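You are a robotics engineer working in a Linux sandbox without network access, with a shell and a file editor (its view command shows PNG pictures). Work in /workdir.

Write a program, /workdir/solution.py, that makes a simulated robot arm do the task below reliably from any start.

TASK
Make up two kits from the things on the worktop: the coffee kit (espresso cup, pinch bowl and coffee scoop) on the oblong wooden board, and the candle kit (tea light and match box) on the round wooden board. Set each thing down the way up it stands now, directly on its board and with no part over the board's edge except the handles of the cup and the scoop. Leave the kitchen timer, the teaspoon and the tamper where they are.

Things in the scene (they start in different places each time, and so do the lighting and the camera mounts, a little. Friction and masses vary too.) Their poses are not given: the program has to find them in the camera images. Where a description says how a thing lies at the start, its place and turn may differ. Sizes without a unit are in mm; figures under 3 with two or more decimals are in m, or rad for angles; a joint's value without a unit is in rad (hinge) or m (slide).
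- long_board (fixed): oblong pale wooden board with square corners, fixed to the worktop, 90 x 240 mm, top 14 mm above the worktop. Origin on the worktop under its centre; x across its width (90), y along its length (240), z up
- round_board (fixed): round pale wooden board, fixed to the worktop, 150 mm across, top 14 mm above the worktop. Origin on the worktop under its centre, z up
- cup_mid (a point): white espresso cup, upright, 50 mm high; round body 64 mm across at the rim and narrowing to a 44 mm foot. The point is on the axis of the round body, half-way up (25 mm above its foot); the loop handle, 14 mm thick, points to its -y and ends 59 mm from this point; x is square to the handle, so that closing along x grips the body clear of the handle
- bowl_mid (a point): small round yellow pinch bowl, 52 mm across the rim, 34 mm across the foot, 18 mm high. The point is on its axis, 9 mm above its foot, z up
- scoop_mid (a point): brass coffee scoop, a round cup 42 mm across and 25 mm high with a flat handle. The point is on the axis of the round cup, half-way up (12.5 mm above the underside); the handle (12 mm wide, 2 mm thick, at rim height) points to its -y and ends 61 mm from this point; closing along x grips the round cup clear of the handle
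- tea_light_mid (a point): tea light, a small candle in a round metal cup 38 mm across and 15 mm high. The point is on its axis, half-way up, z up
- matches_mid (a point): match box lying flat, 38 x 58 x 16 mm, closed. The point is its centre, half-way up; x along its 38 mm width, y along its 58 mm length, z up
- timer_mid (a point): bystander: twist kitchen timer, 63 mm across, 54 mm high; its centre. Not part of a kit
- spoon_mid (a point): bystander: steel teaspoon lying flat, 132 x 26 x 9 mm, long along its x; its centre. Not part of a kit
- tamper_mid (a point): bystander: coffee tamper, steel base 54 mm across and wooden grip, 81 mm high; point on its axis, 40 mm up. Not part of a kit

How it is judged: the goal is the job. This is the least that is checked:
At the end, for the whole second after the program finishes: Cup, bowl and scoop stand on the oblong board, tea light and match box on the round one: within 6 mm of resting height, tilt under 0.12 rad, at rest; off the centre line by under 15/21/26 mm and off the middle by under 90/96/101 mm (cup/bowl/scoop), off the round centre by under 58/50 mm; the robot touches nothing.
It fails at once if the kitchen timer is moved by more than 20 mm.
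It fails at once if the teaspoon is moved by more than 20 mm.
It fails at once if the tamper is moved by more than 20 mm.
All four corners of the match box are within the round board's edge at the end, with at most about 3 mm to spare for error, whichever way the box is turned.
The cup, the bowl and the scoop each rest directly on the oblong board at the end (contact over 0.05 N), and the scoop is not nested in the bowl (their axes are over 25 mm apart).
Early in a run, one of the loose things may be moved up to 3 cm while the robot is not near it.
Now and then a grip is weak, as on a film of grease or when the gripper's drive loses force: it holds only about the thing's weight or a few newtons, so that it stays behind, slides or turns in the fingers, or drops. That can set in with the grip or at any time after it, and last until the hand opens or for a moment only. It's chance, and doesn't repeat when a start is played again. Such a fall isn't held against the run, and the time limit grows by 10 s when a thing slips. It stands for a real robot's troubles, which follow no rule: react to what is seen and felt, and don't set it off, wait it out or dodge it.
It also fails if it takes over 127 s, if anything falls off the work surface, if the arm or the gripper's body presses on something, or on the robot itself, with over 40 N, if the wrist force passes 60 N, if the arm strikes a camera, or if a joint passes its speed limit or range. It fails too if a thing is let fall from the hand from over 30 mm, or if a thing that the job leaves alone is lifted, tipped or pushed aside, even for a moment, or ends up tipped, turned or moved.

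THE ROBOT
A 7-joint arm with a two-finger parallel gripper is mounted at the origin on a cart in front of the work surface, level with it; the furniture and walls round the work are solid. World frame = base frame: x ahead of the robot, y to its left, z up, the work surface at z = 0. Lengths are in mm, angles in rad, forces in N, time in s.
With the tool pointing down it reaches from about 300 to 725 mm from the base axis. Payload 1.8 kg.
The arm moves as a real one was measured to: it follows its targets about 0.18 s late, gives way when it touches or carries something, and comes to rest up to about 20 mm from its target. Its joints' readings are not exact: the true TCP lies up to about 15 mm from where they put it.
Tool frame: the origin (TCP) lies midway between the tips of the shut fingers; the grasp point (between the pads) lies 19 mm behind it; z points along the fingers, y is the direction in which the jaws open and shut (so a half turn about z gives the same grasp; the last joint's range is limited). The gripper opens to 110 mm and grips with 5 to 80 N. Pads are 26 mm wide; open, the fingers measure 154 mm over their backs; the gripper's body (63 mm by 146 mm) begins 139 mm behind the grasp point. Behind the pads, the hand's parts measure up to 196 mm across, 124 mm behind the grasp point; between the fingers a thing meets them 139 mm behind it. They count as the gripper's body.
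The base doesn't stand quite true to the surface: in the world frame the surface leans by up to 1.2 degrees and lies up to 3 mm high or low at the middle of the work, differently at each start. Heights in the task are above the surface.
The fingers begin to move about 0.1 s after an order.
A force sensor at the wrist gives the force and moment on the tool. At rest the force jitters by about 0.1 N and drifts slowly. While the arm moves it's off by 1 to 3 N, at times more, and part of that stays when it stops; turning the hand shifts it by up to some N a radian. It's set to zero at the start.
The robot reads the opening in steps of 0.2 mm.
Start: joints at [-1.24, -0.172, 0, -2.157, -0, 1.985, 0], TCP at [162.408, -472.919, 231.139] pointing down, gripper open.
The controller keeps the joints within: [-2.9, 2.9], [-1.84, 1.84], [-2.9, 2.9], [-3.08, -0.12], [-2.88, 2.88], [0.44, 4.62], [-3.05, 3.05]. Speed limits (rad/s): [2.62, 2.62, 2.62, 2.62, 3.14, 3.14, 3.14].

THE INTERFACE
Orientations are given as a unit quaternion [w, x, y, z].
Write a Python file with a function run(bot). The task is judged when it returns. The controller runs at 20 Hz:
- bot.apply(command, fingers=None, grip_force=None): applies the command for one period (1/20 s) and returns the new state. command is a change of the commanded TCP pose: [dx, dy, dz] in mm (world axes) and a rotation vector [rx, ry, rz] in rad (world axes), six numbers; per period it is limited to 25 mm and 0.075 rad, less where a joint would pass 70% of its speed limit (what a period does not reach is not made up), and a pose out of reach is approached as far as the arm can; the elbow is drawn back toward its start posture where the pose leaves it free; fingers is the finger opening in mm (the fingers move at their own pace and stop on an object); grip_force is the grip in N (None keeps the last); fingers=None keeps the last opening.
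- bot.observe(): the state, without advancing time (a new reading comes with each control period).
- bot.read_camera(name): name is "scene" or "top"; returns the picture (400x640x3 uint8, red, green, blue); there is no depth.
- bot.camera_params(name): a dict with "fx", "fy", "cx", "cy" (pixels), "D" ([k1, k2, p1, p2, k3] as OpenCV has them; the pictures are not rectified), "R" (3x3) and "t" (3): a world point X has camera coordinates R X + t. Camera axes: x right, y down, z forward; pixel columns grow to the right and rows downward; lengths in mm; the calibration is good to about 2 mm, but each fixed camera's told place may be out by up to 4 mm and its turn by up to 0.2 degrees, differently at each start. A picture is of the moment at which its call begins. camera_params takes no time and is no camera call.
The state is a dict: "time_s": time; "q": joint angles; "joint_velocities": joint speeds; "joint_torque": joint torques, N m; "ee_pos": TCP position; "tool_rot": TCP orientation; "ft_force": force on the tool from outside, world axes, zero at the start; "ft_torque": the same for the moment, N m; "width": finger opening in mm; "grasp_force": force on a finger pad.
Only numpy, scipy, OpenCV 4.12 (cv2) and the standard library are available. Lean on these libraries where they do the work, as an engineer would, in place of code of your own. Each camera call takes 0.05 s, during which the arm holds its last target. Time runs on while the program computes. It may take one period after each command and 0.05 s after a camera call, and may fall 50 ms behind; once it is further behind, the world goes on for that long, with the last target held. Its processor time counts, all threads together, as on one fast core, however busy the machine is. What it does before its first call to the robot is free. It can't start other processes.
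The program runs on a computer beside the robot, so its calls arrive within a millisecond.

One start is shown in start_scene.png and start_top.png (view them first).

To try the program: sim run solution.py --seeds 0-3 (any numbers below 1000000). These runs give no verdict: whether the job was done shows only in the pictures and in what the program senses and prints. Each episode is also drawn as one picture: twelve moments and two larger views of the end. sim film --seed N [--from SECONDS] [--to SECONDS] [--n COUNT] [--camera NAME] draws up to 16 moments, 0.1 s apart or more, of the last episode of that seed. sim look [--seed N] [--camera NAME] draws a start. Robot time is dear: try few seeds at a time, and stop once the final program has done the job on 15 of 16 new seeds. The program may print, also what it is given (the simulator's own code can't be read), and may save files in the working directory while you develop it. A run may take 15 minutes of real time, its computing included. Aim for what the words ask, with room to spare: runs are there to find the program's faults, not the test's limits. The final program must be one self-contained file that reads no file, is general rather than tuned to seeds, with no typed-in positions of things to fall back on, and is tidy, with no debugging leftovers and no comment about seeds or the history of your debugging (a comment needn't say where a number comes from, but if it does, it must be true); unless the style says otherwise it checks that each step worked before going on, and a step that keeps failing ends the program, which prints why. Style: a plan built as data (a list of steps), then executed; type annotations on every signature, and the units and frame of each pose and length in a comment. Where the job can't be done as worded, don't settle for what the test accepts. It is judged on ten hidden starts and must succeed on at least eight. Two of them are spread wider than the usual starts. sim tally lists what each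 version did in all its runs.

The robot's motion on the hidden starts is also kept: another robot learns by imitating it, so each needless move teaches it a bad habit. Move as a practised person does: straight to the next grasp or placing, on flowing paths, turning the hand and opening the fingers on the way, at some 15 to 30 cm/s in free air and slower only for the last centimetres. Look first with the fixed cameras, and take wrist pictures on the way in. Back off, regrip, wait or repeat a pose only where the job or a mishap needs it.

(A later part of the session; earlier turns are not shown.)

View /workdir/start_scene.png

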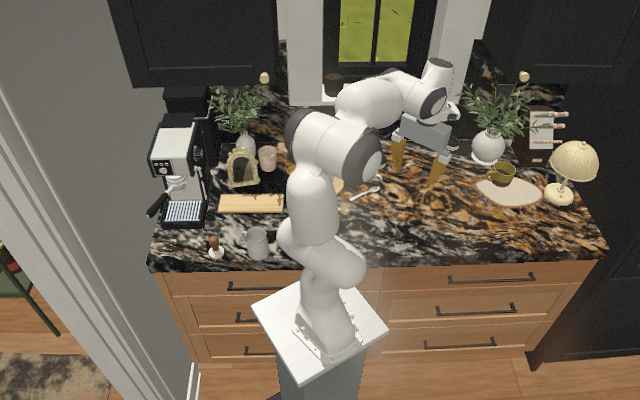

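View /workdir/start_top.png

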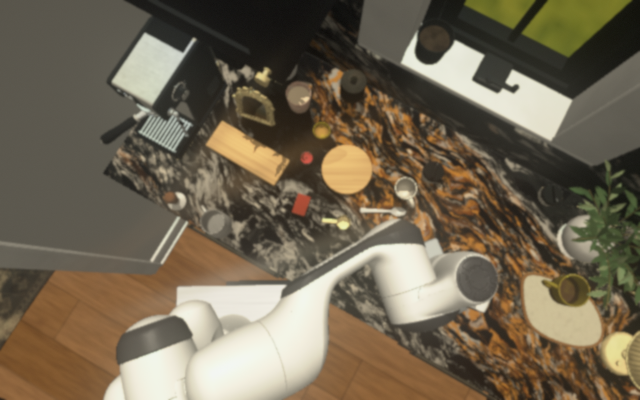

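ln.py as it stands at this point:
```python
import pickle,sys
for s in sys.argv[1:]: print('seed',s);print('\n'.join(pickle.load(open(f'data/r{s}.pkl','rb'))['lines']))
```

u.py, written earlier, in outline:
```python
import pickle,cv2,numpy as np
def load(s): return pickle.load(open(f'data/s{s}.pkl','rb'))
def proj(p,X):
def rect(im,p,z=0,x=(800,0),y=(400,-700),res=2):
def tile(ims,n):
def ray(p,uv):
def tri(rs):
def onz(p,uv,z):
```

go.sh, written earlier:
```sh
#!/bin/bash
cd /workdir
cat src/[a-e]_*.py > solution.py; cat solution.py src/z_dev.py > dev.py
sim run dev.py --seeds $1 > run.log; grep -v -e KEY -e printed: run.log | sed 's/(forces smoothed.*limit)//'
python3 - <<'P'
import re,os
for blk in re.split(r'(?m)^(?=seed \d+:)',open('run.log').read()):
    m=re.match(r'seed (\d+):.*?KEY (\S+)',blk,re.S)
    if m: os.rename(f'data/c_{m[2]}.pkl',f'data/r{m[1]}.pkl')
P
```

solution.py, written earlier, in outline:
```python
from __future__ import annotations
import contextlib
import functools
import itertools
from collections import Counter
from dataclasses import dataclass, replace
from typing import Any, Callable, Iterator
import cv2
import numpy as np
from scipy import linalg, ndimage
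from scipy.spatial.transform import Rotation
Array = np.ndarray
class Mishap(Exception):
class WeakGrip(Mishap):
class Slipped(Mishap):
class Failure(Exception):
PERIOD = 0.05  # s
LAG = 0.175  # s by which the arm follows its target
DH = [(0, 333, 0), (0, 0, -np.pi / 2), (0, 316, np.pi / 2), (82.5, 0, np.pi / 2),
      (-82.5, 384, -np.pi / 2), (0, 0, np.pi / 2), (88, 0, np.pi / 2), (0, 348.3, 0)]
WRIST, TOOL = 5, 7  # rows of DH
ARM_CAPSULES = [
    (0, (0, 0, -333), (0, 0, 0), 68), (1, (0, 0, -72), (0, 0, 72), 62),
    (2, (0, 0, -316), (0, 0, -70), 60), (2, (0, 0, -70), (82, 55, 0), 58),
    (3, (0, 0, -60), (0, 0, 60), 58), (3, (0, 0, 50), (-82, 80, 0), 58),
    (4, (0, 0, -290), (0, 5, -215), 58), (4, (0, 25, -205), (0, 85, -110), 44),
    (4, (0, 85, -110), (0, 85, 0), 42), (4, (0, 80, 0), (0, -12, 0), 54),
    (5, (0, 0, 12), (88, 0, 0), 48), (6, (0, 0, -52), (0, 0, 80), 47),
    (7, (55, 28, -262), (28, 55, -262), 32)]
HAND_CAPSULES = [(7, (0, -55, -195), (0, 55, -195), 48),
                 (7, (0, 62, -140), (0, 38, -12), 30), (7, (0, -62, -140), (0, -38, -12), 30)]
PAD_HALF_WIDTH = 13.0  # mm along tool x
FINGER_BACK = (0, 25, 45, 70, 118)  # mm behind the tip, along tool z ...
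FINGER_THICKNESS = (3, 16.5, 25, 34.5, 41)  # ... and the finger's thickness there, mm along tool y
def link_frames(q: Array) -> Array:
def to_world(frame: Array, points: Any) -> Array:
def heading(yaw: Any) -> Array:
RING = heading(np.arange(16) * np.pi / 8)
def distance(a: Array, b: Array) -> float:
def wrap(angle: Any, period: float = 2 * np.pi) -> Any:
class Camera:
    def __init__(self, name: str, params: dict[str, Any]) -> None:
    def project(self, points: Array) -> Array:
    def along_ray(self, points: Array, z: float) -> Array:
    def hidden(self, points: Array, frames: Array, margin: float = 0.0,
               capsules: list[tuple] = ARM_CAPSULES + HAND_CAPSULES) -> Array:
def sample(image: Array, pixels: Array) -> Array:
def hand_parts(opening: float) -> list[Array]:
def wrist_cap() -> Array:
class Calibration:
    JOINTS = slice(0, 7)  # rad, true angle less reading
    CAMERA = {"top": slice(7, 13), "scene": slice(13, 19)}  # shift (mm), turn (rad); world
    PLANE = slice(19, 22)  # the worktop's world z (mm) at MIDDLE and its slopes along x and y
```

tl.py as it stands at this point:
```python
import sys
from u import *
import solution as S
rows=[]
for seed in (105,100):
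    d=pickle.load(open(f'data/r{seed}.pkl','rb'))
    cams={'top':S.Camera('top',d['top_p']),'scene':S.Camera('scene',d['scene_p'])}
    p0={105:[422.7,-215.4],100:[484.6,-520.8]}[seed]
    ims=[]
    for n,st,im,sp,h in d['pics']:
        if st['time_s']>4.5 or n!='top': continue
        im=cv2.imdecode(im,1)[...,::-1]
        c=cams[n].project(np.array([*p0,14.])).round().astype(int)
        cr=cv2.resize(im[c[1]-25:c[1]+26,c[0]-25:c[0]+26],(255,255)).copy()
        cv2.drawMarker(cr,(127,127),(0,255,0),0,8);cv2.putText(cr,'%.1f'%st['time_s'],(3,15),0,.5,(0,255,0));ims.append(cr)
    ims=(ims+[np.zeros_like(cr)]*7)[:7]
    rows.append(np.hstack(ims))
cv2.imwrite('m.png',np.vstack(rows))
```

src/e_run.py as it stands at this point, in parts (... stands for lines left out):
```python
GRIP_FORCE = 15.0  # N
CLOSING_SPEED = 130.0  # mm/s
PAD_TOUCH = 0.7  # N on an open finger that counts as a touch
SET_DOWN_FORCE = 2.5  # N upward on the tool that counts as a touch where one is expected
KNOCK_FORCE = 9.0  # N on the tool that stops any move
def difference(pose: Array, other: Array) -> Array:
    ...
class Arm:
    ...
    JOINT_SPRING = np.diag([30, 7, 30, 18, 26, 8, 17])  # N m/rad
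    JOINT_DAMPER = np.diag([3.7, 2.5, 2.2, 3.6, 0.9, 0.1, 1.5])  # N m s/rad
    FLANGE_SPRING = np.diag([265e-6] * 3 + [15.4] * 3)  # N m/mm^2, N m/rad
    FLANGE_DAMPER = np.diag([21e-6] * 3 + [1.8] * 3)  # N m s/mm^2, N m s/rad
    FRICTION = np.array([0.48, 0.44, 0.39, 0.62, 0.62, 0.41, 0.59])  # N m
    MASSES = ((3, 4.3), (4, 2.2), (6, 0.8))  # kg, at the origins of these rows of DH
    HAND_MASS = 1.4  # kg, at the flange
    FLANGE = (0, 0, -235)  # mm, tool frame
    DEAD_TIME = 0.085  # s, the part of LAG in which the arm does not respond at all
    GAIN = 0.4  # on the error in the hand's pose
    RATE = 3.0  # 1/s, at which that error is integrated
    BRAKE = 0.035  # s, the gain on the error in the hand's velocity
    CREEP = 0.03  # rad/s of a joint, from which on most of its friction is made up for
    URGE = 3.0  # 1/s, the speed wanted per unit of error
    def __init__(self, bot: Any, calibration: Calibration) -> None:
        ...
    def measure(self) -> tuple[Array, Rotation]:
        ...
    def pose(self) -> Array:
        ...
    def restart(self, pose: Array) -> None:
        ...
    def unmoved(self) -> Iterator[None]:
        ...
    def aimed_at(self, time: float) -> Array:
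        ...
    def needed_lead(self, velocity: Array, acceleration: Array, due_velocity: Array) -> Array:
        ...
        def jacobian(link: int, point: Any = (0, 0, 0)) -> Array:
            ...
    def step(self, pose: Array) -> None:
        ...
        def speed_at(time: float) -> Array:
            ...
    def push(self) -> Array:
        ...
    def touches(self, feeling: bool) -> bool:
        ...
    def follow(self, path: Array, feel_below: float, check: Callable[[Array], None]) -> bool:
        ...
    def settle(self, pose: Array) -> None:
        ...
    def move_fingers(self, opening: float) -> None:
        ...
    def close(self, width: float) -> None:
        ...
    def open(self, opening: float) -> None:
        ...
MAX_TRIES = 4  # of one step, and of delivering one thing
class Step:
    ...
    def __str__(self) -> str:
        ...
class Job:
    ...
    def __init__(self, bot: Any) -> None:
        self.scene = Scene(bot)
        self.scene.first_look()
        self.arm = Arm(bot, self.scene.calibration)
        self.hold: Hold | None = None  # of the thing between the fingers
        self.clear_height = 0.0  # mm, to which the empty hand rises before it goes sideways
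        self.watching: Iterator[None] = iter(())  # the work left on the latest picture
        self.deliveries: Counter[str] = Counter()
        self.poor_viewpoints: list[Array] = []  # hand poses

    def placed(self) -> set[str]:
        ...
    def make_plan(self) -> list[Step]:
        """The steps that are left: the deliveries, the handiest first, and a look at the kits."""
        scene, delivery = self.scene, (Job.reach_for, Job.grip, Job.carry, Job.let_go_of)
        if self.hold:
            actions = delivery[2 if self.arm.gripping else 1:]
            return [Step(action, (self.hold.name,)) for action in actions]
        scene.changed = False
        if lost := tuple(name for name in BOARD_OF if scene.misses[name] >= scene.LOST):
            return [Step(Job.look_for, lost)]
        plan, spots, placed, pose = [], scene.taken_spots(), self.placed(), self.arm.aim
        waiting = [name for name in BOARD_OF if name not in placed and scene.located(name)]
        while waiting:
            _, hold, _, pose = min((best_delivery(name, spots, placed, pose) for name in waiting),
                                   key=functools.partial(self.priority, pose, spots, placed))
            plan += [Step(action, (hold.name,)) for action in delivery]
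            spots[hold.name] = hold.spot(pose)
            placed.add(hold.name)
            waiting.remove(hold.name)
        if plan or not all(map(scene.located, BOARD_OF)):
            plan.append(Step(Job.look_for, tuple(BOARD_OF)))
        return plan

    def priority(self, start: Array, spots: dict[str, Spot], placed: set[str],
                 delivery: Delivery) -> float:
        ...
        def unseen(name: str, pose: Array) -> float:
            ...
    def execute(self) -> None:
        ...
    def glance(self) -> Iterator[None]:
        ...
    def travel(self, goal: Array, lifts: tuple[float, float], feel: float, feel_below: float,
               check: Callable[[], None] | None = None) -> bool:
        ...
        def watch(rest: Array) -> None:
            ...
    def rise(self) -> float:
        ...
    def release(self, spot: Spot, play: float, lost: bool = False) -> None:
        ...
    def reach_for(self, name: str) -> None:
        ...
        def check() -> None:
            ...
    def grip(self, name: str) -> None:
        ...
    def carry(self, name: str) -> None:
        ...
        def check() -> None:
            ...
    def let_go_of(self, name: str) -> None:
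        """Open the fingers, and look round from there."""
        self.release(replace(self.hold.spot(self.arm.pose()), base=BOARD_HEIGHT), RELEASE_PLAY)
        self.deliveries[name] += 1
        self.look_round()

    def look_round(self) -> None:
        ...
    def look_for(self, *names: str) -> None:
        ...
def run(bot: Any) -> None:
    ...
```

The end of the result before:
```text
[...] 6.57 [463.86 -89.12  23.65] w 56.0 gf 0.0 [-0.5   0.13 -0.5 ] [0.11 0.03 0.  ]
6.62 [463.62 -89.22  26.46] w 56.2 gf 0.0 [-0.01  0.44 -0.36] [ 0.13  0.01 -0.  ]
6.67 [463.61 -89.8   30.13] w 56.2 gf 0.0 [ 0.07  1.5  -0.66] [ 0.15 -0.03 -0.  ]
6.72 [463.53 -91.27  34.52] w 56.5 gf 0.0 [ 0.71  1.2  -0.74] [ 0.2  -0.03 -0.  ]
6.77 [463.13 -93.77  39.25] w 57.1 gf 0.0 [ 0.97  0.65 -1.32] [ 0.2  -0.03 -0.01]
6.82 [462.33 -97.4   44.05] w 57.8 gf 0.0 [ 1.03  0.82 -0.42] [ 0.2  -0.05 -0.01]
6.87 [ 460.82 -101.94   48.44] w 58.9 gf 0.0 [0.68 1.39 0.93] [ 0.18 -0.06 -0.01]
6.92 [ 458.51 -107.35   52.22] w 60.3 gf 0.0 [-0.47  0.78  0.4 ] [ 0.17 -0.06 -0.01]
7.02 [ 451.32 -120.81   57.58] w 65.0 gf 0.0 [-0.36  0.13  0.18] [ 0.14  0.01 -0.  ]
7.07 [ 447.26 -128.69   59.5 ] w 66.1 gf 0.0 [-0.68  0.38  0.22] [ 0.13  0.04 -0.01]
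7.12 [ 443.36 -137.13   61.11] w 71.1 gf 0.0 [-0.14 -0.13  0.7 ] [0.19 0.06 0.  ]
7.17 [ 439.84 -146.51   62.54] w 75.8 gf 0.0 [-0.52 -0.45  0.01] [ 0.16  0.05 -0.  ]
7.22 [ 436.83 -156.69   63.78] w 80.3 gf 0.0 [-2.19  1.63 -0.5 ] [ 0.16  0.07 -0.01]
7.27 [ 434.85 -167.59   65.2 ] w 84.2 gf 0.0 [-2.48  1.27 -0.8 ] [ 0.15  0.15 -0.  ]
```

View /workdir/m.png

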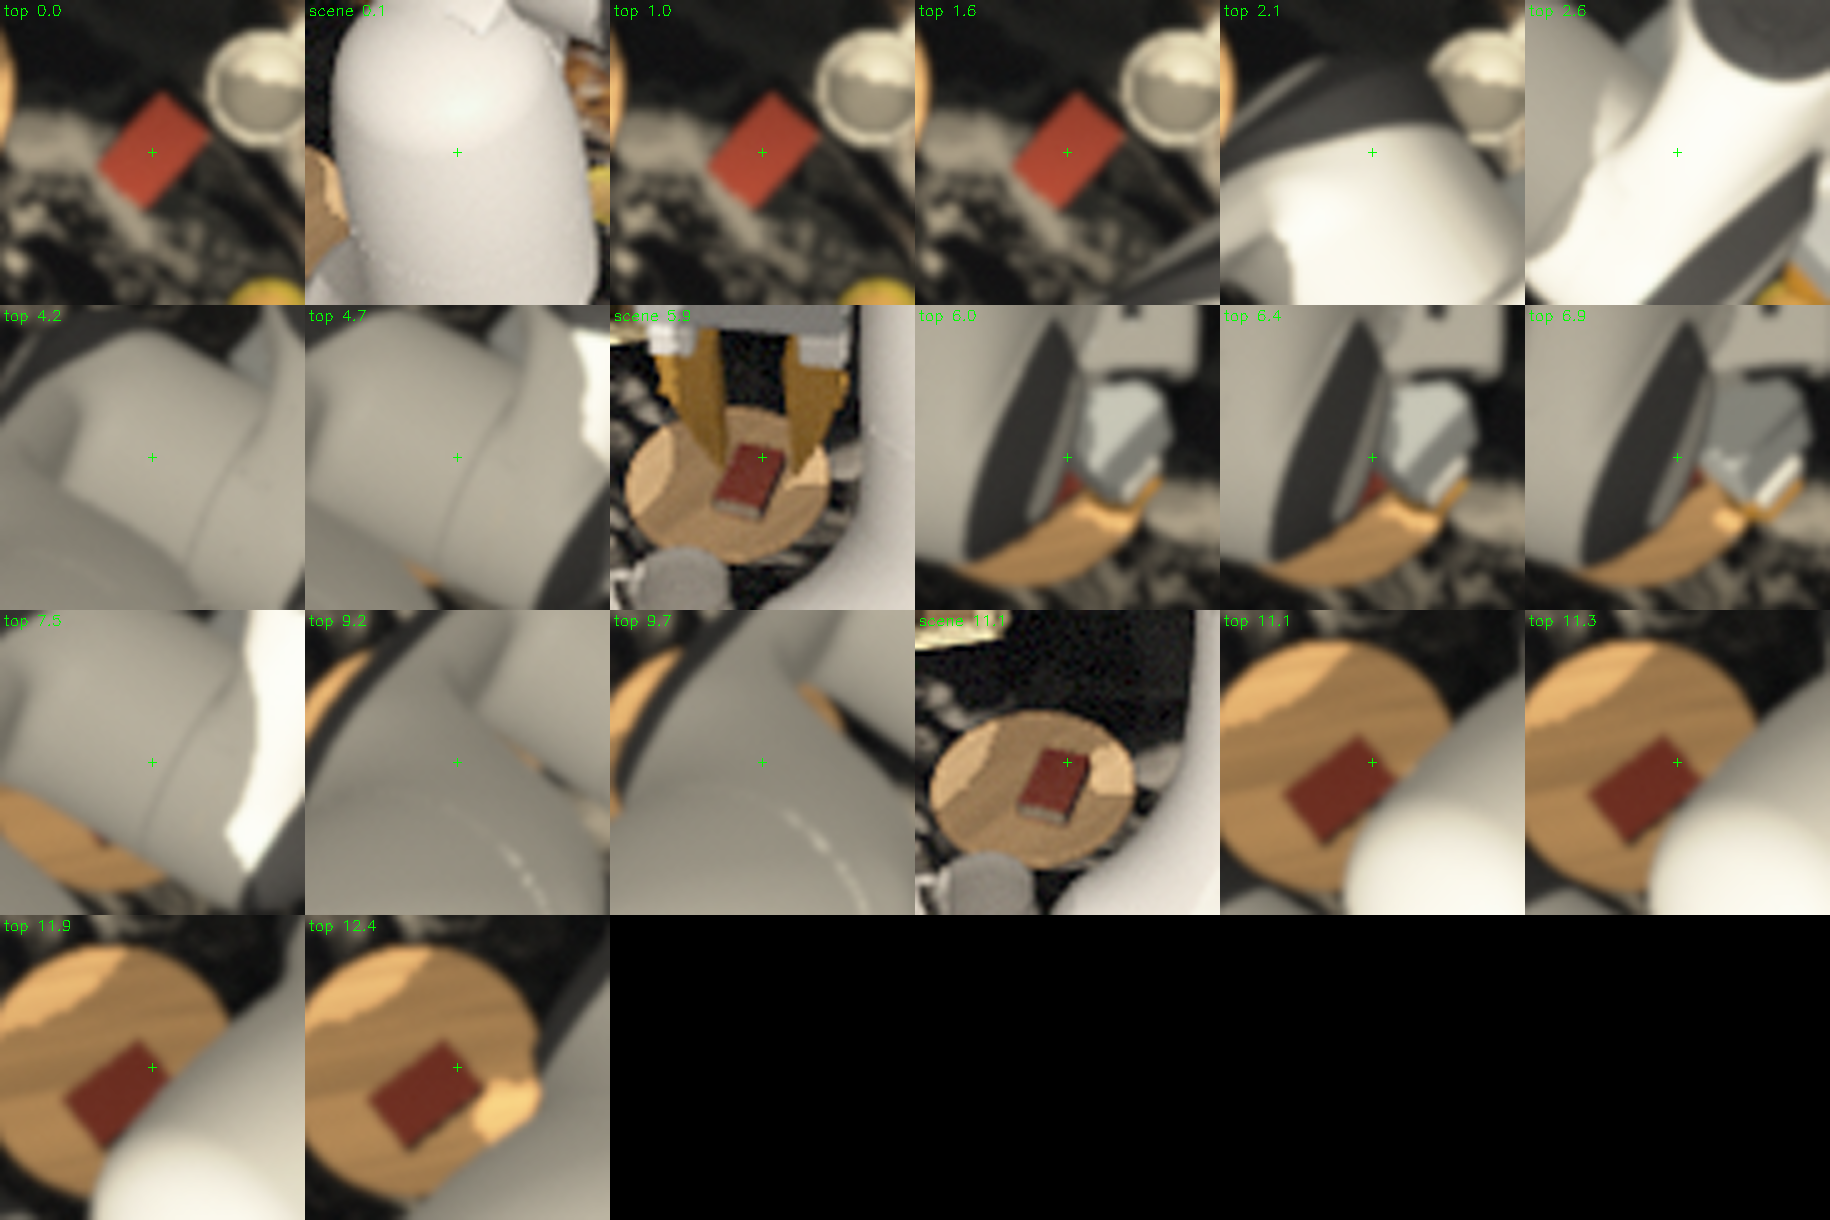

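```bash
cd /workdir && cat > src/y_fault.py <<'E'


_reach, _track, _done, _frozen = Job.reach_for, Scene.track, set(), set()
def track(self, name, *a):
    if name not in _frozen: _track(self, name, *a)
def reach_for(self, name):
    if not hasattr(self, 'faulted'):
        self.faulted = True
        sc = self.scene
        yaw = best_delivery(name, sc.taken_spots(), self.placed(), self.arm.aim)[2][YAW]
        sc.spots[name] = replace(sc.spots[name], xy=sc.spots[name].xy + 23 * heading(yaw - 1.35))
        print('FAULT on', name); _frozen.add(name)
    try: _reach(self, name)
    finally: _frozen.clear()
Job.reach_for, Scene.track = reach_for, track
E
sed 's#cat solution.py src/z_dev.py#cat solution.py src/y_fault.py src/z_dev.py#' go.sh > gof.sh; chmod +x gof.sh; ./gof.sh 103,106,110
```

```text
seed 103: ran (34.24 s, 2.69 s of it while the program computed)
  peaks : {'wrist_N': 6.82, 'joint_speed': 0.43}
    FAULT on bowl
    Both kits are made up.
    err ['MOVED match box 8 t2.2-6.8', 'bowl 17.0', 'tea light 3.2', 'match box 0.5', 'cup 3.7', 'scoop 4.0']
    margin {'tea light': 16.0, 'match box': 16.8, 'cup': 11.5, 'bowl': 12.3, 'scoop': 21.9}
    furn 14 (#4) q5 0.37 q6 2.71 q7 2.22 tilt 0.15 track 6.3 looks 1
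seed 106: ran (22.48 s, 2.48 s of it while the program computed)
  peaks : {'wrist_N': 8.38, 'joint_speed': 0.41}
    FAULT on scoop
    Could not grip the scoop: the fingers stopped 1 mm apart.
    Could not look for the tea light: there is no sight of the tea light.
    Could not look for the tea light: there is no sight of the tea light.
    Could not look for the tea light: there is no sight of the tea light.
    Could not look for the tea light: there is no sight of the tea light.
    Stopped: failed 4 times to look for the tea light.
    err ['scoop 78.6', 'bowl 1.0']
    margin {'tea light': -126.4, 'match box': -191.0, 'cup': -290.9, 'bowl': 17.6, 'scoop': -195.1}
    furn 19 (#8) q5 0.29 q6 2.76 q7 2.45 tilt 0.15 track 5.5 looks 4
seed 110: ran (43.03 s, 3.13 s of it while the program computed)
  peaks : {'wrist_N': 10.34, 'joint_speed': 0.49}
    FAULT on cup
    Could not reach for the cup: the fingers met something.
    Could not carry the match box: it slipped from the fingers.
    Both kits are made up.
    err ['MOVED scoop 24 t5.2-8.9', 'tea light 2.3', 'cup 33.8', 'scoop 2.5', 'cup 5.6', 'match box 26.8', 'bowl 2.5', 'match box 1.1']
    margin {'tea light': 20.2, 'match box': 14.9, 'cup': 7.2, 'bowl': 18.2, 'scoop': 21.0}
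    furn 21 (#3) q5 0.24 q6 2.82 q7 2.43 tilt 0.15 track 6.1 looks 2
seed 103 drawn, picture: /workdir/pics/film_88_103.png
seed 106 drawn, picture: /workdir/pics/film_88_106.png
seed 110 drawn, picture: /workdir/pics/film_88_110.png
3 run
```

```bash
cd /workdir && python3 ln.py 106; python3 ln.py 103 | sed -n 1,20p; cat > crops.py <<'E'
import sys
from u import *
import solution as S
np.set_printoptions(suppress=True,precision=2,linewidth=200)
seed,x,y,t0,t1,R=map(float,sys.argv[1:7]);R=int(R)
d=pickle.load(open(f'data/r{int(seed)}.pkl','rb'))
cams={'top':S.Camera('top',d['top_p']),'scene':S.Camera('scene',d['scene_p'])}
ims=[]
for n,st,im,sp,h in d['pics']:
    t=st['time_s']
    if not t0<=t<=t1: continue
    im=cv2.imdecode(im,1)[...,::-1]
    c=cams[n].project(np.array([x,y,14.])).round().astype(int)
    cr=cv2.resize(im[c[1]-R:c[1]+R+1,c[0]-R:c[0]+R+1],(305,305),interpolation=cv2.INTER_CUBIC).copy()
    cv2.drawMarker(cr,(152,152),(0,255,0),0,8);cv2.putText(cr,'%s %.1f'%(n,t),(3,15),0,.5,(0,255,0));ims.append(cr)
ims=ims[::max(1,-(-len(ims)//24))]
ims=(ims+[np.zeros_like(cr)]*24)[:24]
cv2.imwrite('m.png',np.vstack([np.hstack(ims[k:k+6]) for k in range(0,24,6)]))
E
python3 - <<'E'
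from u import *
np.set_printoptions(suppress=True,precision=2,linewidth=200)
for seed in (106,103,110):
  d=pickle.load(open(f'data/r{seed}.pkl','rb'));print(seed)
  t1=[e[3] for e in d['ev'] if e[0]=='reach_for'][0]
  for l in d['log']:
    s=l[0]
    if t1-1.0<s['time_s']<t1+.6: print('%.2f'%s['time_s'],s['ee_pos'],'w %.1f gf %.1f'%(s['width'],s['grasp_force']),s['ft_force'],s['ft_torque'])
E
```

```text
seed 106
  0.1    see round board top [ 554.9  -343.31] yaw 0.00 sc 0.90 base 0 
  0.2    see long board top [443.82 -19.09] yaw 0.86 sc 0.91 base 0 
  0.2    see tea light top [ 388.8  -267.92] yaw 0.00 sc 0.92 base 0 
  0.4    see cup top [ 450.33 -477.27] yaw 2.80 sc 0.82 base 0 
  0.4    see bowl top [ 525.29 -131.03] yaw 0.00 sc 0.81 base 0 
  0.4    see scoop top [ 434.01 -386.27] yaw 2.69 sc 0.92 base 0 
  0.4    see timer top [ 446.35 -582.71] yaw 0.00 sc 0.74 base 0 
  0.5    see tamper top [420.96 180.59] yaw 0.00 sc 0.70 base 0 
  0.6    see match box scene [ 322.38 -347.32] yaw 0.21 sc 0.64 base 0 
  0.6    see teaspoon scene [ 226.75 -501.55] yaw 1.23 sc 0.72 base 0 
  0.9 make_plan  [ 162.98 -469.3   226.09   -1.21    0.02  110.52] F [0. 0. 0.] gf 0.0 
  3.7 reach_for scoop [ 428.99 -409.31   -0.04   -0.96   -0.     72.  ] F [-1.08  1.51  5.52] gf 3.3 ahead 0.0 below 1.5
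  4.7 MISHAP the fingers stopped 1 mm apart
  4.7 grip scoop [ 428.66 -410.64    0.77   -0.97   -0.     68.58] F [-0.51 -0.51 -0.14] gf 0.0 
  4.8 make_plan  [ 428.66 -410.64    0.77   -0.97   -0.     68.58] F [-0.51 -0.51 -0.14] gf 0.0 
  5.7    see match box top [ 321.38 -347.82] yaw 0.21 sc 0.86 base 0 ('d', array([-1. , -0.5]), 'dyaw 0.00 last -inf')
  6.8    miss tea light
  7.0    miss scoop
  7.3    miss tea light
  7.5    miss scoop
  8.2 reach_for bowl [ 528.15 -131.23    2.16   -2.8     0.14   82.08] F [-0.55  0.72  3.69] gf 2.4 ahead 1.9 below 3.4
  8.7 grip bowl [ 528.72 -132.09    3.46   -2.8     0.15   46.44] F [-0.1  -0.41  0.49] gf 15.0 ahead 3.0 below 3.5
  9.1    see scoop top [ 377.07 -349.49] yaw 1.37 sc 0.88 base 0 ('d', array([-51.71,  59.17]), 'dyaw -1.32 last -inf')
 10.4 carry bowl [443.64 -21.06  17.2   -2.45   0.15  46.44] F [-3.54 -0.23 13.25] gf 15.4 
 10.9    see teaspoon top [ 229.44 -502.95] yaw 1.23 sc 0.82 base 0 ('d', array([ 2.68, -1.39]), 'dyaw -0.01 last -inf')
 10.9 let_go_of bowl [445.15 -21.97  17.85  -2.45   0.15  68.22] F [ 0.23 -0.28  0.61] gf 0.0 
 10.9 make_plan  [445.15 -21.97  17.85  -2.45   0.15  68.22] F [ 0.23 -0.28  0.61] gf 0.0 
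 12.9 MISHAP there is no sight of the tea light
 12.9 look_for tea light [ 403.36 -120.39  111.06   -1.77    0.     70.02] F [ 0.12  0.31 -0.11] gf 0.0 
 12.9 make_plan  [ 403.36 -120.39  111.06   -1.77    0.     70.02] F [ 0.12  0.31 -0.11] gf 0.0 
 14.5    see bowl top [442.3 -23. ] yaw 0.00 sc 0.81 base 14 ('d', array([1., 0.]), 'dyaw -0.35 last -inf')
 14.5 MISHAP there is no sight of the tea light
 14.5 look_for tea light [418.69  11.57 108.77  -1.61  -0.    70.02] F [ 0.01 -0.24  0.28] gf 0.0 
 14.5 make_plan  [418.69  11.57 108.77  -1.61  -0.    70.02] F [ 0.01 -0.24  0.28] gf 0.0 
 16.3 MISHAP there is no sight of the tea light
 16.3 look_for tea light [569.64  17.48 108.79  -1.57   0.    70.02] F [-0.31 -0.16 -0.48] gf 0.0 
 16.3 make_plan  [569.64  17.48 108.79  -1.57   0.    70.02] F [-0.31 -0.16 -0.48] gf 0.0 
 20.5 MISHAP there is no sight of the tea light
 20.5 look_for tea light [ 262.98 -616.32  108.59   -2.16    0.     70.02] F [-0.04  0.6  -0.04] gf 0.0 
 20.6 cal [-0.28  2.66 -0.01  0.22  6.81 -5.32 -4.01 -0.36 -0.87 -0.49 -0.08  0.57 -0.18  0.59  0.26  0.47 -0.2  -0.46  0.54  0.02  0.53  0.43]
seed 103
  0.2    see round board top [ 526.59 -475.11] yaw 0.00 sc 0.86 base 0 
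  0.3    see long board top [ 489.9  -125.79] yaw 0.98 sc 0.96 base 0 
  0.3    see tea light top [ 475.06 -338.83] yaw 0.00 sc 0.84 base 0 
  0.4    see match box top [ 577.02 -293.13] yaw 2.19 sc 0.81 base 0 
  0.4    see cup top [ 382.   -432.89] yaw 1.65 sc 0.76 base 0 
  0.5    see bowl top [ 527.2  -253.47] yaw 0.00 sc 0.93 base 0 
  0.5    see scoop top [ 372.34 -349.15] yaw 1.40 sc 0.90 base 0 
  0.5    see timer top [ 426.72 -591.53] yaw 0.00 sc 0.68 base 0 
  0.5    see tamper top [437.4  125.58] yaw 0.00 sc 0.73 base 0 
  0.7    see teaspoon scene [ 293.99 -384.04] yaw 1.64 sc 0.75 base 0 
  1.0 make_plan  [ 165.19 -459.57  226.3    -1.21    0.02  110.52] F [0. 0. 0.] gf 0.0 
  4.1 reach_for bowl [ 524.02 -276.97    1.86   -2.78    0.15   82.08] F [-0.91  0.05  3.75] gf 2.1 ahead 1.9 below 3.4
  4.6 grip bowl [ 525.46 -276.18    2.64   -2.78    0.15   45.72] F [-0.22 -0.03  1.16] gf 15.1 ahead 2.6 below 2.6
  4.9    see cup top [ 381.   -432.89] yaw 1.63 sc 0.84 base 0 ('d', array([-1.,  0.]), 'dyaw -0.02 last -inf')
  6.5 carry bowl [ 488.4  -128.81   16.26   -2.66    0.15   40.5 ] F [-2.25  1.51  8.62] gf 16.0 
  6.8    see match box top [ 582.54 -299.15] yaw 2.38 sc 0.80 base 0 ('d', array([ 5.53, -6.03]), 'dyaw 0.19 last 2.2')
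  6.9    see teaspoon top [ 294.87 -384.35] yaw 1.60 sc 0.84 base 0 ('d', array([ 0.87, -0.31]), 'dyaw -0.04 last -inf')
  6.9 let_go_of bowl [ 489.2  -129.26   17.05   -2.66    0.15   67.32] F [-0.15 -0.7   1.37] gf 0.3 
  7.2 make_plan  [ 489.2  -129.26   17.05   -2.66    0.15   67.32] F [-0.15 -0.7   1.37] gf 0.3 
106
2.75 [ 418.17 -415.97   55.78] w 72.0 gf 0.0 [ 0.42  0.04 -0.07] [ 0.08 -0.11  0.02]
2.80 [ 423.9  -414.24   49.53] w 72.0 gf 0.0 [ 0.74 -0.98 -0.35] [ 0.1  -0.12  0.01]
2.85 [ 428.5  -412.7    43.63] w 72.0 gf 0.0 [-0.53  0.13 -0.74] [ 0.11 -0.11  0.02]
2.90 [ 431.87 -411.51   38.08] w 72.0 gf 0.0 [0.55 0.75 0.47] [ 0.12 -0.11  0.01]
2.95 [ 434.04 -410.77   32.99] w 72.0 gf 0.0 [ 1.7  -0.25  0.1 ] [ 0.11 -0.11  0.01]
3.00 [ 435.14 -410.6    28.42] w 72.0 gf 0.0 [ 0.08  0.29 -0.39] [ 0.14 -0.03  0.01]
3.05 [ 435.55 -410.94   24.47] w 72.0 gf 0.0 [ 0.32 -0.55  0.49] [ 0.11 -0.02  0.02]
3.10 [ 435.57 -411.57   21.14] w 72.0 gf 0.0 [ 0.18 -0.51 -0.11] [ 0.08 -0.01  0.01]
3.15 [ 435.22 -412.32   18.32] w 72.0 gf 0.0 [ 0.06 -0.63 -0.4 ] [ 0.06 -0.01  0.01]
3.20 [ 434.82 -412.96   15.98] w 72.0 gf 0.1 [-0.68 -0.33 -0.22] [ 0.08 -0.02  0.01]
3.25 [ 434.48 -413.42   14.01] w 72.0 gf 0.0 [-0.09  0.   -0.28] [0.06 0.   0.  ]
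3.30 [ 434.21 -413.52   12.32] w 72.0 gf 0.1 [ 0.   -0.23  0.35] [ 0.06 -0.01  0.  ]
3.35 [ 434.13 -413.37   10.9 ] w 72.0 gf 0.1 [-0.58 -0.19  0.34] [ 0.07 -0.    0.01]
3.40 [ 434.13 -413.04    9.64] w 72.0 gf 0.0 [ 0.12 -0.22  0.08] [ 0.07 -0.01  0.01]
3.45 [ 434.25 -412.62    8.49] w 72.0 gf 0.0 [-0.32 -0.46 -0.3 ] [ 0.07 -0.    0.01]
3.50 [ 434.42 -412.36    7.46] w 72.0 gf 0.0 [ 0.02 -0.18  0.2 ] [0.09 0.   0.02]
3.55 [ 434.67 -412.25    6.5 ] w 72.0 gf 0.0 [-0.24 -0.29  0.1 ] [ 0.08 -0.    0.02]
3.60 [ 434.86 -412.36    5.56] w 72.0 gf 0.0 [-0.39 -0.04  0.1 ] [ 0.08 -0.01  0.02]
3.65 [ 434.94 -412.54    4.55] w 72.0 gf 0.2 [-0.09 -0.29  0.49] [ 0.13 -0.01  0.02]
3.70 [ 435.02 -412.72    3.86] w 72.0 gf 3.3 [-1.23  1.27  5.65] [0.8  0.08 0.08]
3.75 [ 435.09 -412.68    3.85] w 72.0 gf 2.9 [-1.9   1.72  6.45] [0.73 0.36 0.09]
3.80 [ 435.11 -412.64    3.84] w 72.0 gf 3.1 [-1.86  1.04  6.31] [0.66 0.33 0.09]
3.85 [ 436.01 -412.23    4.34] w 67.1 gf 0.6 [0.23 0.3  1.08] [ 0.33 -0.2   0.02]
3.90 [ 436.8  -411.83    4.66] w 61.0 gf 0.0 [0.2  0.04 0.29] [ 0.08 -0.06  0.01]
3.95 [ 436.81 -411.82    4.66] w 54.7 gf 0.0 [-0.28  0.05 -0.18] [ 0.14 -0.03  0.01]
4.00 [ 436.31 -412.27    4.56] w 48.2 gf 0.0 [-0.2 -0.2 -0.4] [ 0.05 -0.03  0.01]
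4.05 [ 435.59 -412.98    4.5 ] w 41.8 gf 0.0 [-0.65 -0.28 -0.47] [0.07 0.02 0.01]
4.10 [ 434.82 -413.69    4.4 ] w 30.2 gf 8.3 [-0.92 -0.47  0.01] [-0.03  0.06  0.03]
4.15 [ 434.29 -414.33    4.41] w 13.3 gf 0.0 [-0.18 -0.77 -0.06] [ 0.02 -0.05  0.  ]
4.20 [ 434.04 -414.58    4.36] w 4.7 gf 0.0 [-0.46 -0.6  -0.05] [0.05 0.03 0.01]
4.25 [ 434.15 -414.4     4.32] w 1.6 gf 0.0 [-0.45 -0.26  0.27] [0.06 0.05 0.01]
103
3.19 [ 494.67 -303.33   59.76] w 82.1 gf 0.0 [-0.91 -2.33  0.19] [-0.19  0.18  0.03]
3.24 [ 502.89 -299.35   54.3 ] w 82.1 gf 0.0 [-0.37 -0.39  0.65] [-0.16  0.17  0.03]
3.29 [ 509.95 -295.84   48.66] w 82.1 gf 0.0 [ 0.34 -0.6   1.06] [-0.14  0.19  0.05]
3.34 [ 515.67 -292.95   42.97] w 82.1 gf 0.0 [-0.28 -1.07 -1.06] [-0.13  0.2   0.06]
3.39 [ 520.02 -290.77   37.42] w 82.1 gf 0.0 [-0.3  -0.53 -0.78] [-0.13  0.2   0.05]
3.44 [ 523.04 -289.26   32.18] w 82.1 gf 0.0 [-0.88 -0.42 -0.31] [-0.14  0.26  0.06]
3.49 [ 525.18 -288.28   27.57] w 82.1 gf 0.0 [-0.15 -0.95 -0.62] [-0.15  0.28  0.05]
3.54 [ 526.64 -287.88   23.67] w 82.1 gf 0.0 [-1.14 -0.52  0.01] [-0.16  0.3   0.05]
3.59 [ 527.58 -287.8    20.51] w 82.1 gf 0.0 [-0.86 -0.36 -0.16] [-0.17  0.31  0.05]
3.64 [ 528.06 -287.97   17.93] w 82.1 gf 0.0 [-1.14 -0.9   0.19] [-0.17  0.34  0.04]
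3.69 [ 528.24 -288.25   15.82] w 82.1 gf 0.1 [-1.53 -0.74 -0.36] [-0.11  0.36  0.06]
3.74 [ 528.3  -288.35   14.08] w 82.1 gf 0.1 [-1.28 -0.69 -0.27] [-0.09  0.37  0.06]
3.79 [ 528.31 -288.32   12.59] w 82.1 gf 0.1 [-1.31 -1.1  -0.08] [-0.07  0.36  0.05]
3.84 [ 528.34 -288.3    11.27] w 82.1 gf 0.1 [-1.27 -0.36  0.05] [-0.07  0.36  0.06]
3.89 [ 528.31 -288.43   10.09] w 82.1 gf 0.2 [-1.36 -0.72  0.1 ] [-0.06  0.35  0.06]
3.94 [ 528.21 -288.67    8.96] w 82.1 gf 0.2 [-1.08 -0.9   0.34] [-0.08  0.35  0.06]
3.99 [ 528.02 -289.03    7.84] w 82.1 gf 0.1 [-1.55 -0.97  0.11] [-0.08  0.38  0.06]
4.04 [ 527.88 -289.38    6.75] w 82.1 gf 0.1 [-1.78 -0.98 -0.39] [-0.1   0.39  0.07]
4.09 [ 527.81 -289.58    5.67] w 82.1 gf 0.3 [-1.84 -0.57  0.09] [-0.09  0.38  0.08]
4.14 [ 528.01 -289.54    4.74] w 82.1 gf 2.1 [-2.32 -0.72  3.71] [0.01 0.6  0.09]
4.19 [ 528.15 -289.48    4.5 ] w 82.1 gf 2.8 [-3.9  -0.47  5.34] [0.   0.99 0.1 ]
4.24 [ 528.16 -289.49    4.47] w 82.1 gf 3.1 [-3.79 -0.37  5.44] [-0.02  0.97  0.09]
4.29 [ 528.5  -289.69    5.  ] w 77.2 gf 1.2 [-1.7  -1.49  2.19] [-0.34  0.33  0.02]
4.34 [ 528.99 -289.78    5.74] w 71.1 gf 0.1 [-1.72 -1.22  0.35] [-0.19  0.38  0.04]
4.39 [ 529.24 -289.52    5.9 ] w 64.8 gf 0.1 [-1.24 -1.14  0.27] [-0.21  0.32  0.06]
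4.44 [ 529.36 -289.25    5.82] w 58.3 gf 0.1 [-1.44 -0.93 -0.04] [-0.19  0.36  0.05]
4.49 [ 529.42 -288.96    5.68] w 51.8 gf 0.2 [-1.05 -0.98 -0.05] [-0.18  0.35  0.05]
4.54 [ 529.45 -288.76    5.54] w 45.7 gf 15.1 [-1.98 -1.19  1.09] [-0.27  0.46  0.05]
4.59 [ 529.44 -288.75    5.54] w 45.7 gf 15.1 [-1.63 -0.81  1.13] [-0.14  0.37  0.06]
4.64 [ 529.48 -288.77    5.58] w 45.7 gf 15.1 [-1.93 -0.88  1.15] [-0.2   0.48  0.05]
4.69 [ 529.5  -288.76    5.58] w 45.7 gf 15.1 [-1.75 -1.11  0.68] [-0.25  0.47  0.05]
110
2.75 [ 366.63 -297.69  106.42] w 94.0 gf 0.0 [ 1.02  0.8  -1.14] [0.03 0.01 0.02]
2.80 [ 374.65 -290.74  100.76] w 94.0 gf 0.0 [ 1.49  1.22 -0.51] [ 0.04 -0.01  0.02]
2.85 [ 381.95 -284.29   94.98] w 94.0 gf 0.0 [ 0.9   1.27 -1.63] [ 0.06 -0.03  0.02]
2.90 [ 388.62 -278.32   89.14] w 94.0 gf 0.0 [ 2.68  2.15 -1.38] [ 0.05 -0.02  0.03]
2.95 [ 394.65 -272.76   83.27] w 94.0 gf 0.0 [ 1.72  2.25 -0.11] [ 0.08 -0.02  0.03]
3.00 [ 400.02 -267.76   77.47] w 94.0 gf 0.0 [ 1.23  1.81 -1.05] [ 0.11 -0.04  0.01]
3.05 [ 404.55 -263.58   71.75] w 94.0 gf 0.0 [ 2.55  0.96 -1.02] [ 0.11 -0.04  0.03]
3.10 [ 408.25 -260.37   66.16] w 94.0 gf 0.0 [2.37 2.   0.71] [ 0.1  -0.01  0.04]
3.15 [ 411.24 -258.08   60.78] w 94.0 gf 0.0 [ 1.21  2.23 -0.9 ] [ 0.09 -0.01  0.04]
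3.20 [ 413.58 -256.51   55.57] w 94.0 gf 0.0 [ 0.27  2.37 -0.99] [ 0.07 -0.01  0.02]
3.25 [ 415.36 -255.44   50.56] w 94.0 gf 0.4 [1.17 1.3  0.54] [0.02 0.09 0.03]
3.30 [ 416.55 -254.95   45.92] w 94.0 gf 0.2 [1.08 1.52 0.65] [0.05 0.04 0.03]
3.35 [ 417.16 -254.96   41.64] w 94.0 gf 0.2 [1.17 1.59 0.33] [0.05 0.06 0.04]
3.40 [ 417.22 -255.42   37.8 ] w 94.0 gf 0.3 [ 0.6   1.65 -0.22] [0.06 0.09 0.04]
3.45 [ 416.82 -256.1    34.43] w 94.0 gf 0.3 [ 0.43  1.39 -0.17] [0.04 0.12 0.04]
3.50 [ 416.29 -256.86   31.66] w 94.0 gf 0.3 [0.16 1.56 0.33] [0.   0.15 0.03]
3.55 [ 415.84 -257.43   29.48] w 94.0 gf 0.3 [-0.26  1.65  0.68] [-0.    0.18  0.04]
3.60 [ 415.7  -257.57   27.87] w 94.0 gf 0.6 [-0.48  1.47  0.84] [0.04 0.16 0.04]
3.65 [ 415.79 -257.43   26.84] w 94.0 gf 0.7 [-0.04  1.47  1.22] [0.07 0.12 0.03]
3.70 [ 416.   -256.95   26.35] w 94.0 gf 0.8 [0.15 1.7  0.87] [0.07 0.08 0.03]
4.03 [ 415.53 -257.51   26.18] w 94.0 gf 0.5 [0.27 2.14 0.85] [0.07 0.16 0.04]
4.08 [ 415.42 -257.75   26.21] w 94.0 gf 0.5 [0.31 2.08 0.94] [0.07 0.12 0.04]
4.12 [ 415.3  -257.89   26.2 ] w 94.0 gf 0.5 [0.47 2.24 0.76] [0.08 0.14 0.05]
4.22 [ 415.37 -258.26   27.01] w 94.0 gf 0.3 [-0.1   1.88 -0.24] [-0.    0.15  0.04]
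4.28 [ 415.3  -258.32   27.94] w 94.0 gf 0.2 [ 0.42  1.47 -0.65] [-0.03  0.16  0.04]
```

```bash
cd /workdir && python3 crops.py 106 390 -320 0 21 45
```

View /workdir/m.png

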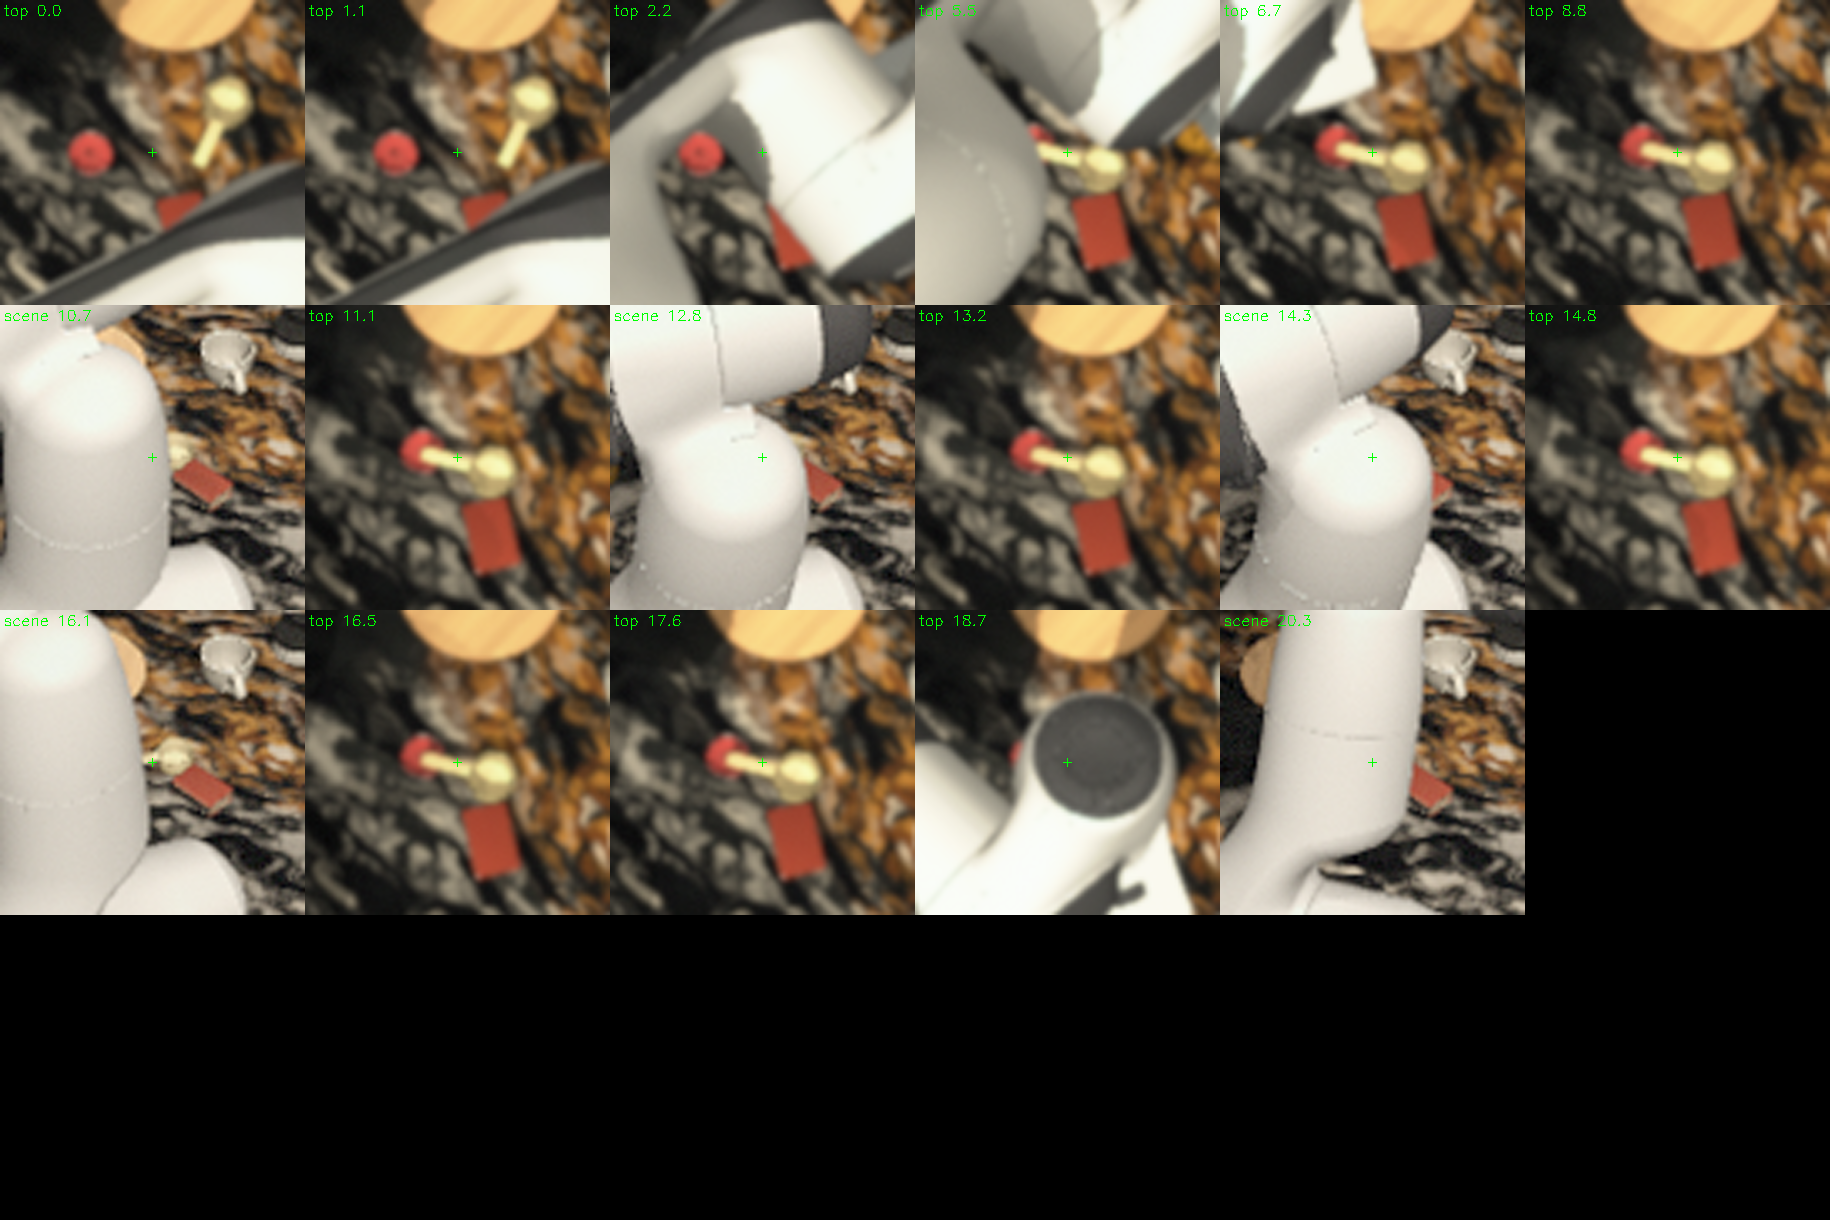

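```bash
cd /workdir && python3 - <<'E'
def sub(f,*pairs):
    s=open('src/'+f).read()
    for a,b in pairs:
        assert s.count(a)==1,(f,a,s.count(a))
        s=s.replace(a,b)
    open('src/'+f,'w').write(s)
sub('e_run.py',
('''        self.poor_viewpoints: list[Array] = []  # hand poses
''','''        self.lost: set[str] = set()  # the things that were lost when the plan was made
        self.poor_viewpoints: list[Array] = []  # hand poses
'''),
('''        """The steps that are left: the deliveries, the handiest first, and a look at the kits."""
''','''        """The steps that are left: the deliveries, the handiest first, and a look at the kits.
        A thing just lost is looked for once; then the others go first, as they may cover it."""
'''),
('''        if lost := tuple(name for name in BOARD_OF if scene.misses[name] >= scene.LOST):
            return [Step(Job.look_for, lost)]
''','''        lost = {name for name in BOARD_OF if scene.misses[name] >= scene.LOST}
        just_lost, self.lost = lost - self.lost, lost
        if just_lost:
            return [Step(Job.look_for, tuple(sorted(just_lost)))]
'''),
('''        self.deliveries[name] += 1
''','''        self.deliveries[name] += 1
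        self.poor_viewpoints.clear()
'''))
E
./gof.sh 106; python3 ln.py 106 | sed -n 12,70p
```

```text
seed 106: ran (42.72 s, 3.22 s of it while the program computed)
  peaks : {'wrist_N': 12.08, 'joint_speed': 0.41}
    FAULT on scoop
    Could not grip the scoop: the fingers stopped 1 mm apart.
    Could not carry the scoop: the grip is weak.
    Could not carry the cup: the grip is weak.
    Both kits are made up.
    err ['MOVED tea light 22 t1.1-6.7', 'scoop 76.1', 'bowl 1.1', 'tea light 4.1', 'match box 1.0', 'scoop 5.7', 'cup 4.0']
    margin {'tea light': 16.0, 'match box': 16.5, 'cup': 8.3, 'bowl': 18.3, 'scoop': 18.3}
    furn 19 (#0) q5 0.34 q6 2.76 q7 2.45 tilt 0.15 track 5.9 looks 1
seed 106 drawn, picture: /workdir/pics/film_89_106.png
1 run
  0.9 make_plan  [ 162.98 -469.3   226.09   -1.21    0.02  110.52] F [0. 0. 0.] gf 0.0 
  3.7 reach_for scoop [ 428.97 -409.29   -0.04   -0.96   -0.     72.  ] F [-1.19  1.56  5.5 ] gf 3.3 ahead 0.0 below 1.5
  4.7 MISHAP the fingers stopped 1 mm apart
  4.7 grip scoop [ 428.64 -410.67    0.79   -0.97   -0.     68.58] F [-0.46 -0.56 -0.09] gf 0.0 
  4.9 make_plan  [ 428.64 -410.67    0.79   -0.97   -0.     68.58] F [-0.46 -0.56 -0.09] gf 0.0 
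  5.8    see match box top [ 321.38 -347.82] yaw 0.21 sc 0.86 base 0 ('d', array([-1. , -0.5]), 'dyaw 0.00 last -inf')
  6.8    see tea light top [ 397.84 -288.51] yaw 0.00 sc 0.73 base 0 ('d', array([  9.04, -20.59]), 'dyaw 0.00 last 1.1')
  7.0    miss scoop
  7.6    miss scoop
  8.3 reach_for bowl [ 528.21 -131.29    2.16   -2.8     0.14   82.08] F [-0.54  1.24  4.32] gf 2.5 ahead 1.9 below 3.4
  8.7 grip bowl [ 528.52 -132.01    3.37   -2.8     0.15   46.44] F [-0.04  0.18  0.58] gf 15.1 ahead 2.9 below 3.4
  9.1    see scoop top [ 378.58 -351.51] yaw 1.66 sc 0.88 base 0 ('d', array([-50.2 ,  57.16]), 'dyaw -1.03 last -inf')
 10.5 carry bowl [443.61 -21.17  17.12  -2.45   0.15  46.44] F [-4.13  0.05 13.69] gf 15.6 
 10.9    see teaspoon top [ 229.44 -502.95] yaw 1.23 sc 0.82 base 0 ('d', array([ 2.68, -1.39]), 'dyaw -0.01 last -inf')
 10.9 let_go_of bowl [444.96 -22.12  17.78  -2.45   0.15  68.22] F [ 0.25 -0.5   0.54] gf 0.0 
 11.3 make_plan  [444.96 -22.12  17.78  -2.45   0.15  68.22] F [ 0.25 -0.5   0.54] gf 0.0 
 13.9 reach_for tea light [ 399.24 -288.4    -0.17   -2.45   -0.     68.04] F [0.31 1.83 4.97] gf 3.0 ahead 0.0 below 1.5
 14.4 grip tea light [ 399.11 -290.24    0.64   -2.46    0.     34.74] F [-0.35 -0.13  0.97] gf 15.0 ahead -0.1 below 0.6
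 15.9 carry tea light [ 527.82 -317.05   14.83   -2.46   -0.     34.74] F [-3.3   2.27 12.38] gf 15.8 
 16.2 let_go_of tea light [ 528.8  -317.88   15.02   -2.46   -0.     54.54] F [-0.47  0.21  0.54] gf 0.2 
 17.8    see bowl top [442.38 -22.52] yaw 0.00 sc 0.83 base 14 ('d', array([1.  , 0.48]), 'dyaw -0.35 last -inf')
 18.4 reach_for match box [ 322.31 -346.31    1.31   -2.93    0.14   68.04] F [-0.23  0.04  0.62] gf 0.8 ahead 1.6 below 3.4
 18.8 grip match box [ 323.14 -348.98    2.45   -2.93    0.15   37.44] F [-0.03 -0.51  0.42] gf 15.0 ahead 1.5 below 2.4
 19.2    see tea light top [ 523.91 -317.98] yaw 0.00 sc 0.88 base 14 ('d', array([-4., -1.]), 'dyaw 0.01 last -inf')
 21.2 carry match box [ 574.69 -360.05   16.58   -2.96    0.15   37.44] F [-1.38  0.79  6.65] gf 15.0 
 21.6 let_go_of match box [ 575.68 -360.73   16.78   -2.96    0.15   52.56] F [-0.   -0.61  0.36] gf 0.0 
 24.4 reach_for scoop [ 378.62 -351.31   -0.56   -1.46    0.     72.  ] F [-3.68  2.04 16.06] gf 9.1 ahead 0.0 below 1.5
 24.9 grip scoop [ 379.42 -352.08    0.49   -1.46   -0.     38.16] F [0.   0.42 0.65] gf 15.2 ahead -0.6 below 0.5
 25.9 MISHAP the grip is weak
 25.9 carry scoop [ 377.51 -350.93    1.32   -1.47    0.     58.68] F [ 0.26 -0.11 -0.49] gf 0.0 
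 25.9 make_plan  [ 377.51 -350.93    1.32   -1.47    0.     58.68] F [ 0.26 -0.11 -0.49] gf 0.0 
 26.2 grip scoop [ 378.09 -350.89    1.37   -1.47    0.     37.26] F [-0.01  0.19 -0.37] gf 15.0 ahead 0.7 below 1.4
 27.4    see match box top [ 572.62 -359.55] yaw 0.19 sc 0.77 base 14 ('d', array([-0.61,  0.76]), 'dyaw 0.01 last -inf')
 28.2 carry scoop [393.69 -76.81  16.12  -1.63  -0.    37.26] F [-1.9  -0.59  9.69] gf 14.9 
 28.6 let_go_of scoop [394.36 -78.21  16.29  -1.64  -0.    58.32] F [ 0.41 -1.42  0.51] gf 0.0 
 28.6 make_plan  [394.36 -78.21  16.29  -1.64  -0.    58.32] F [ 0.41 -1.42  0.51] gf 0.0 
 31.9 reach_for cup [ 449.56 -476.81   22.18   -0.86    0.     93.96] F [-0.15  0.21 -0.02] gf 0.0 ahead 0.0 below 22.0
 32.3 grip cup [ 449.73 -476.6    22.1    -0.87    0.     58.14] F [-0.28 -0.4   0.43] gf 15.0 ahead 0.9 below 22.1
 33.2 MISHAP the grip is weak
 33.2 carry cup [ 449.48 -477.67   22.11   -0.87    0.     80.46] F [ 0.22 -0.49 -0.01] gf 0.0 
 33.2 make_plan  [ 449.48 -477.67   22.11   -0.87    0.     80.46] F [ 0.22 -0.49 -0.01] gf 0.0 
 33.5 grip cup [ 450.07 -477.26   22.06   -0.87    0.     58.14] F [0.32 0.01 0.13] gf 15.0 ahead 0.2 below 22.1
 34.0    see scoop top [397.6  -81.62] yaw 1.52 sc 0.79 base 14 ('d', array([ 3.95, -4.1 ]), 'dyaw 0.02 last -inf')
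 37.1 carry cup [489.2   31.2   36.92  -1.61  -0.    58.14] F [-3.05 -0.18 13.57] gf 15.0 
 37.4 let_go_of cup [490.52  30.78  37.29  -1.61  -0.    80.28] F [-0.03  0.17  0.75] gf 0.0 
 37.4 make_plan  [490.52  30.78  37.29  -1.61  -0.    80.28] F [-0.03  0.17  0.75] gf 0.0 
 40.5    see cup top [489.7  27. ] yaw 2.01 sc 0.72 base 14 ('d', array([ 0.5, -4. ]), 'dyaw -0.04 last -inf')
 40.5 look_for  [ 275.52 -316.17  109.05   -1.99   -0.     82.08] F [0.2  0.12 0.15] gf 0.0 
 40.5 make_plan  [ 275.52 -316.17  109.05   -1.99   -0.     82.08] F [0.2  0.12 0.15] gf 0.0 
 40.6 cal [-0.39  2.65  0.08  0.37  6.42 -5.28 -4.04 -0.4  -0.91 -0.76 -0.11  0.52 -0.03  0.69  0.21  0.31  0.   -0.77  0.31  0.05  1.11  0.68]
```

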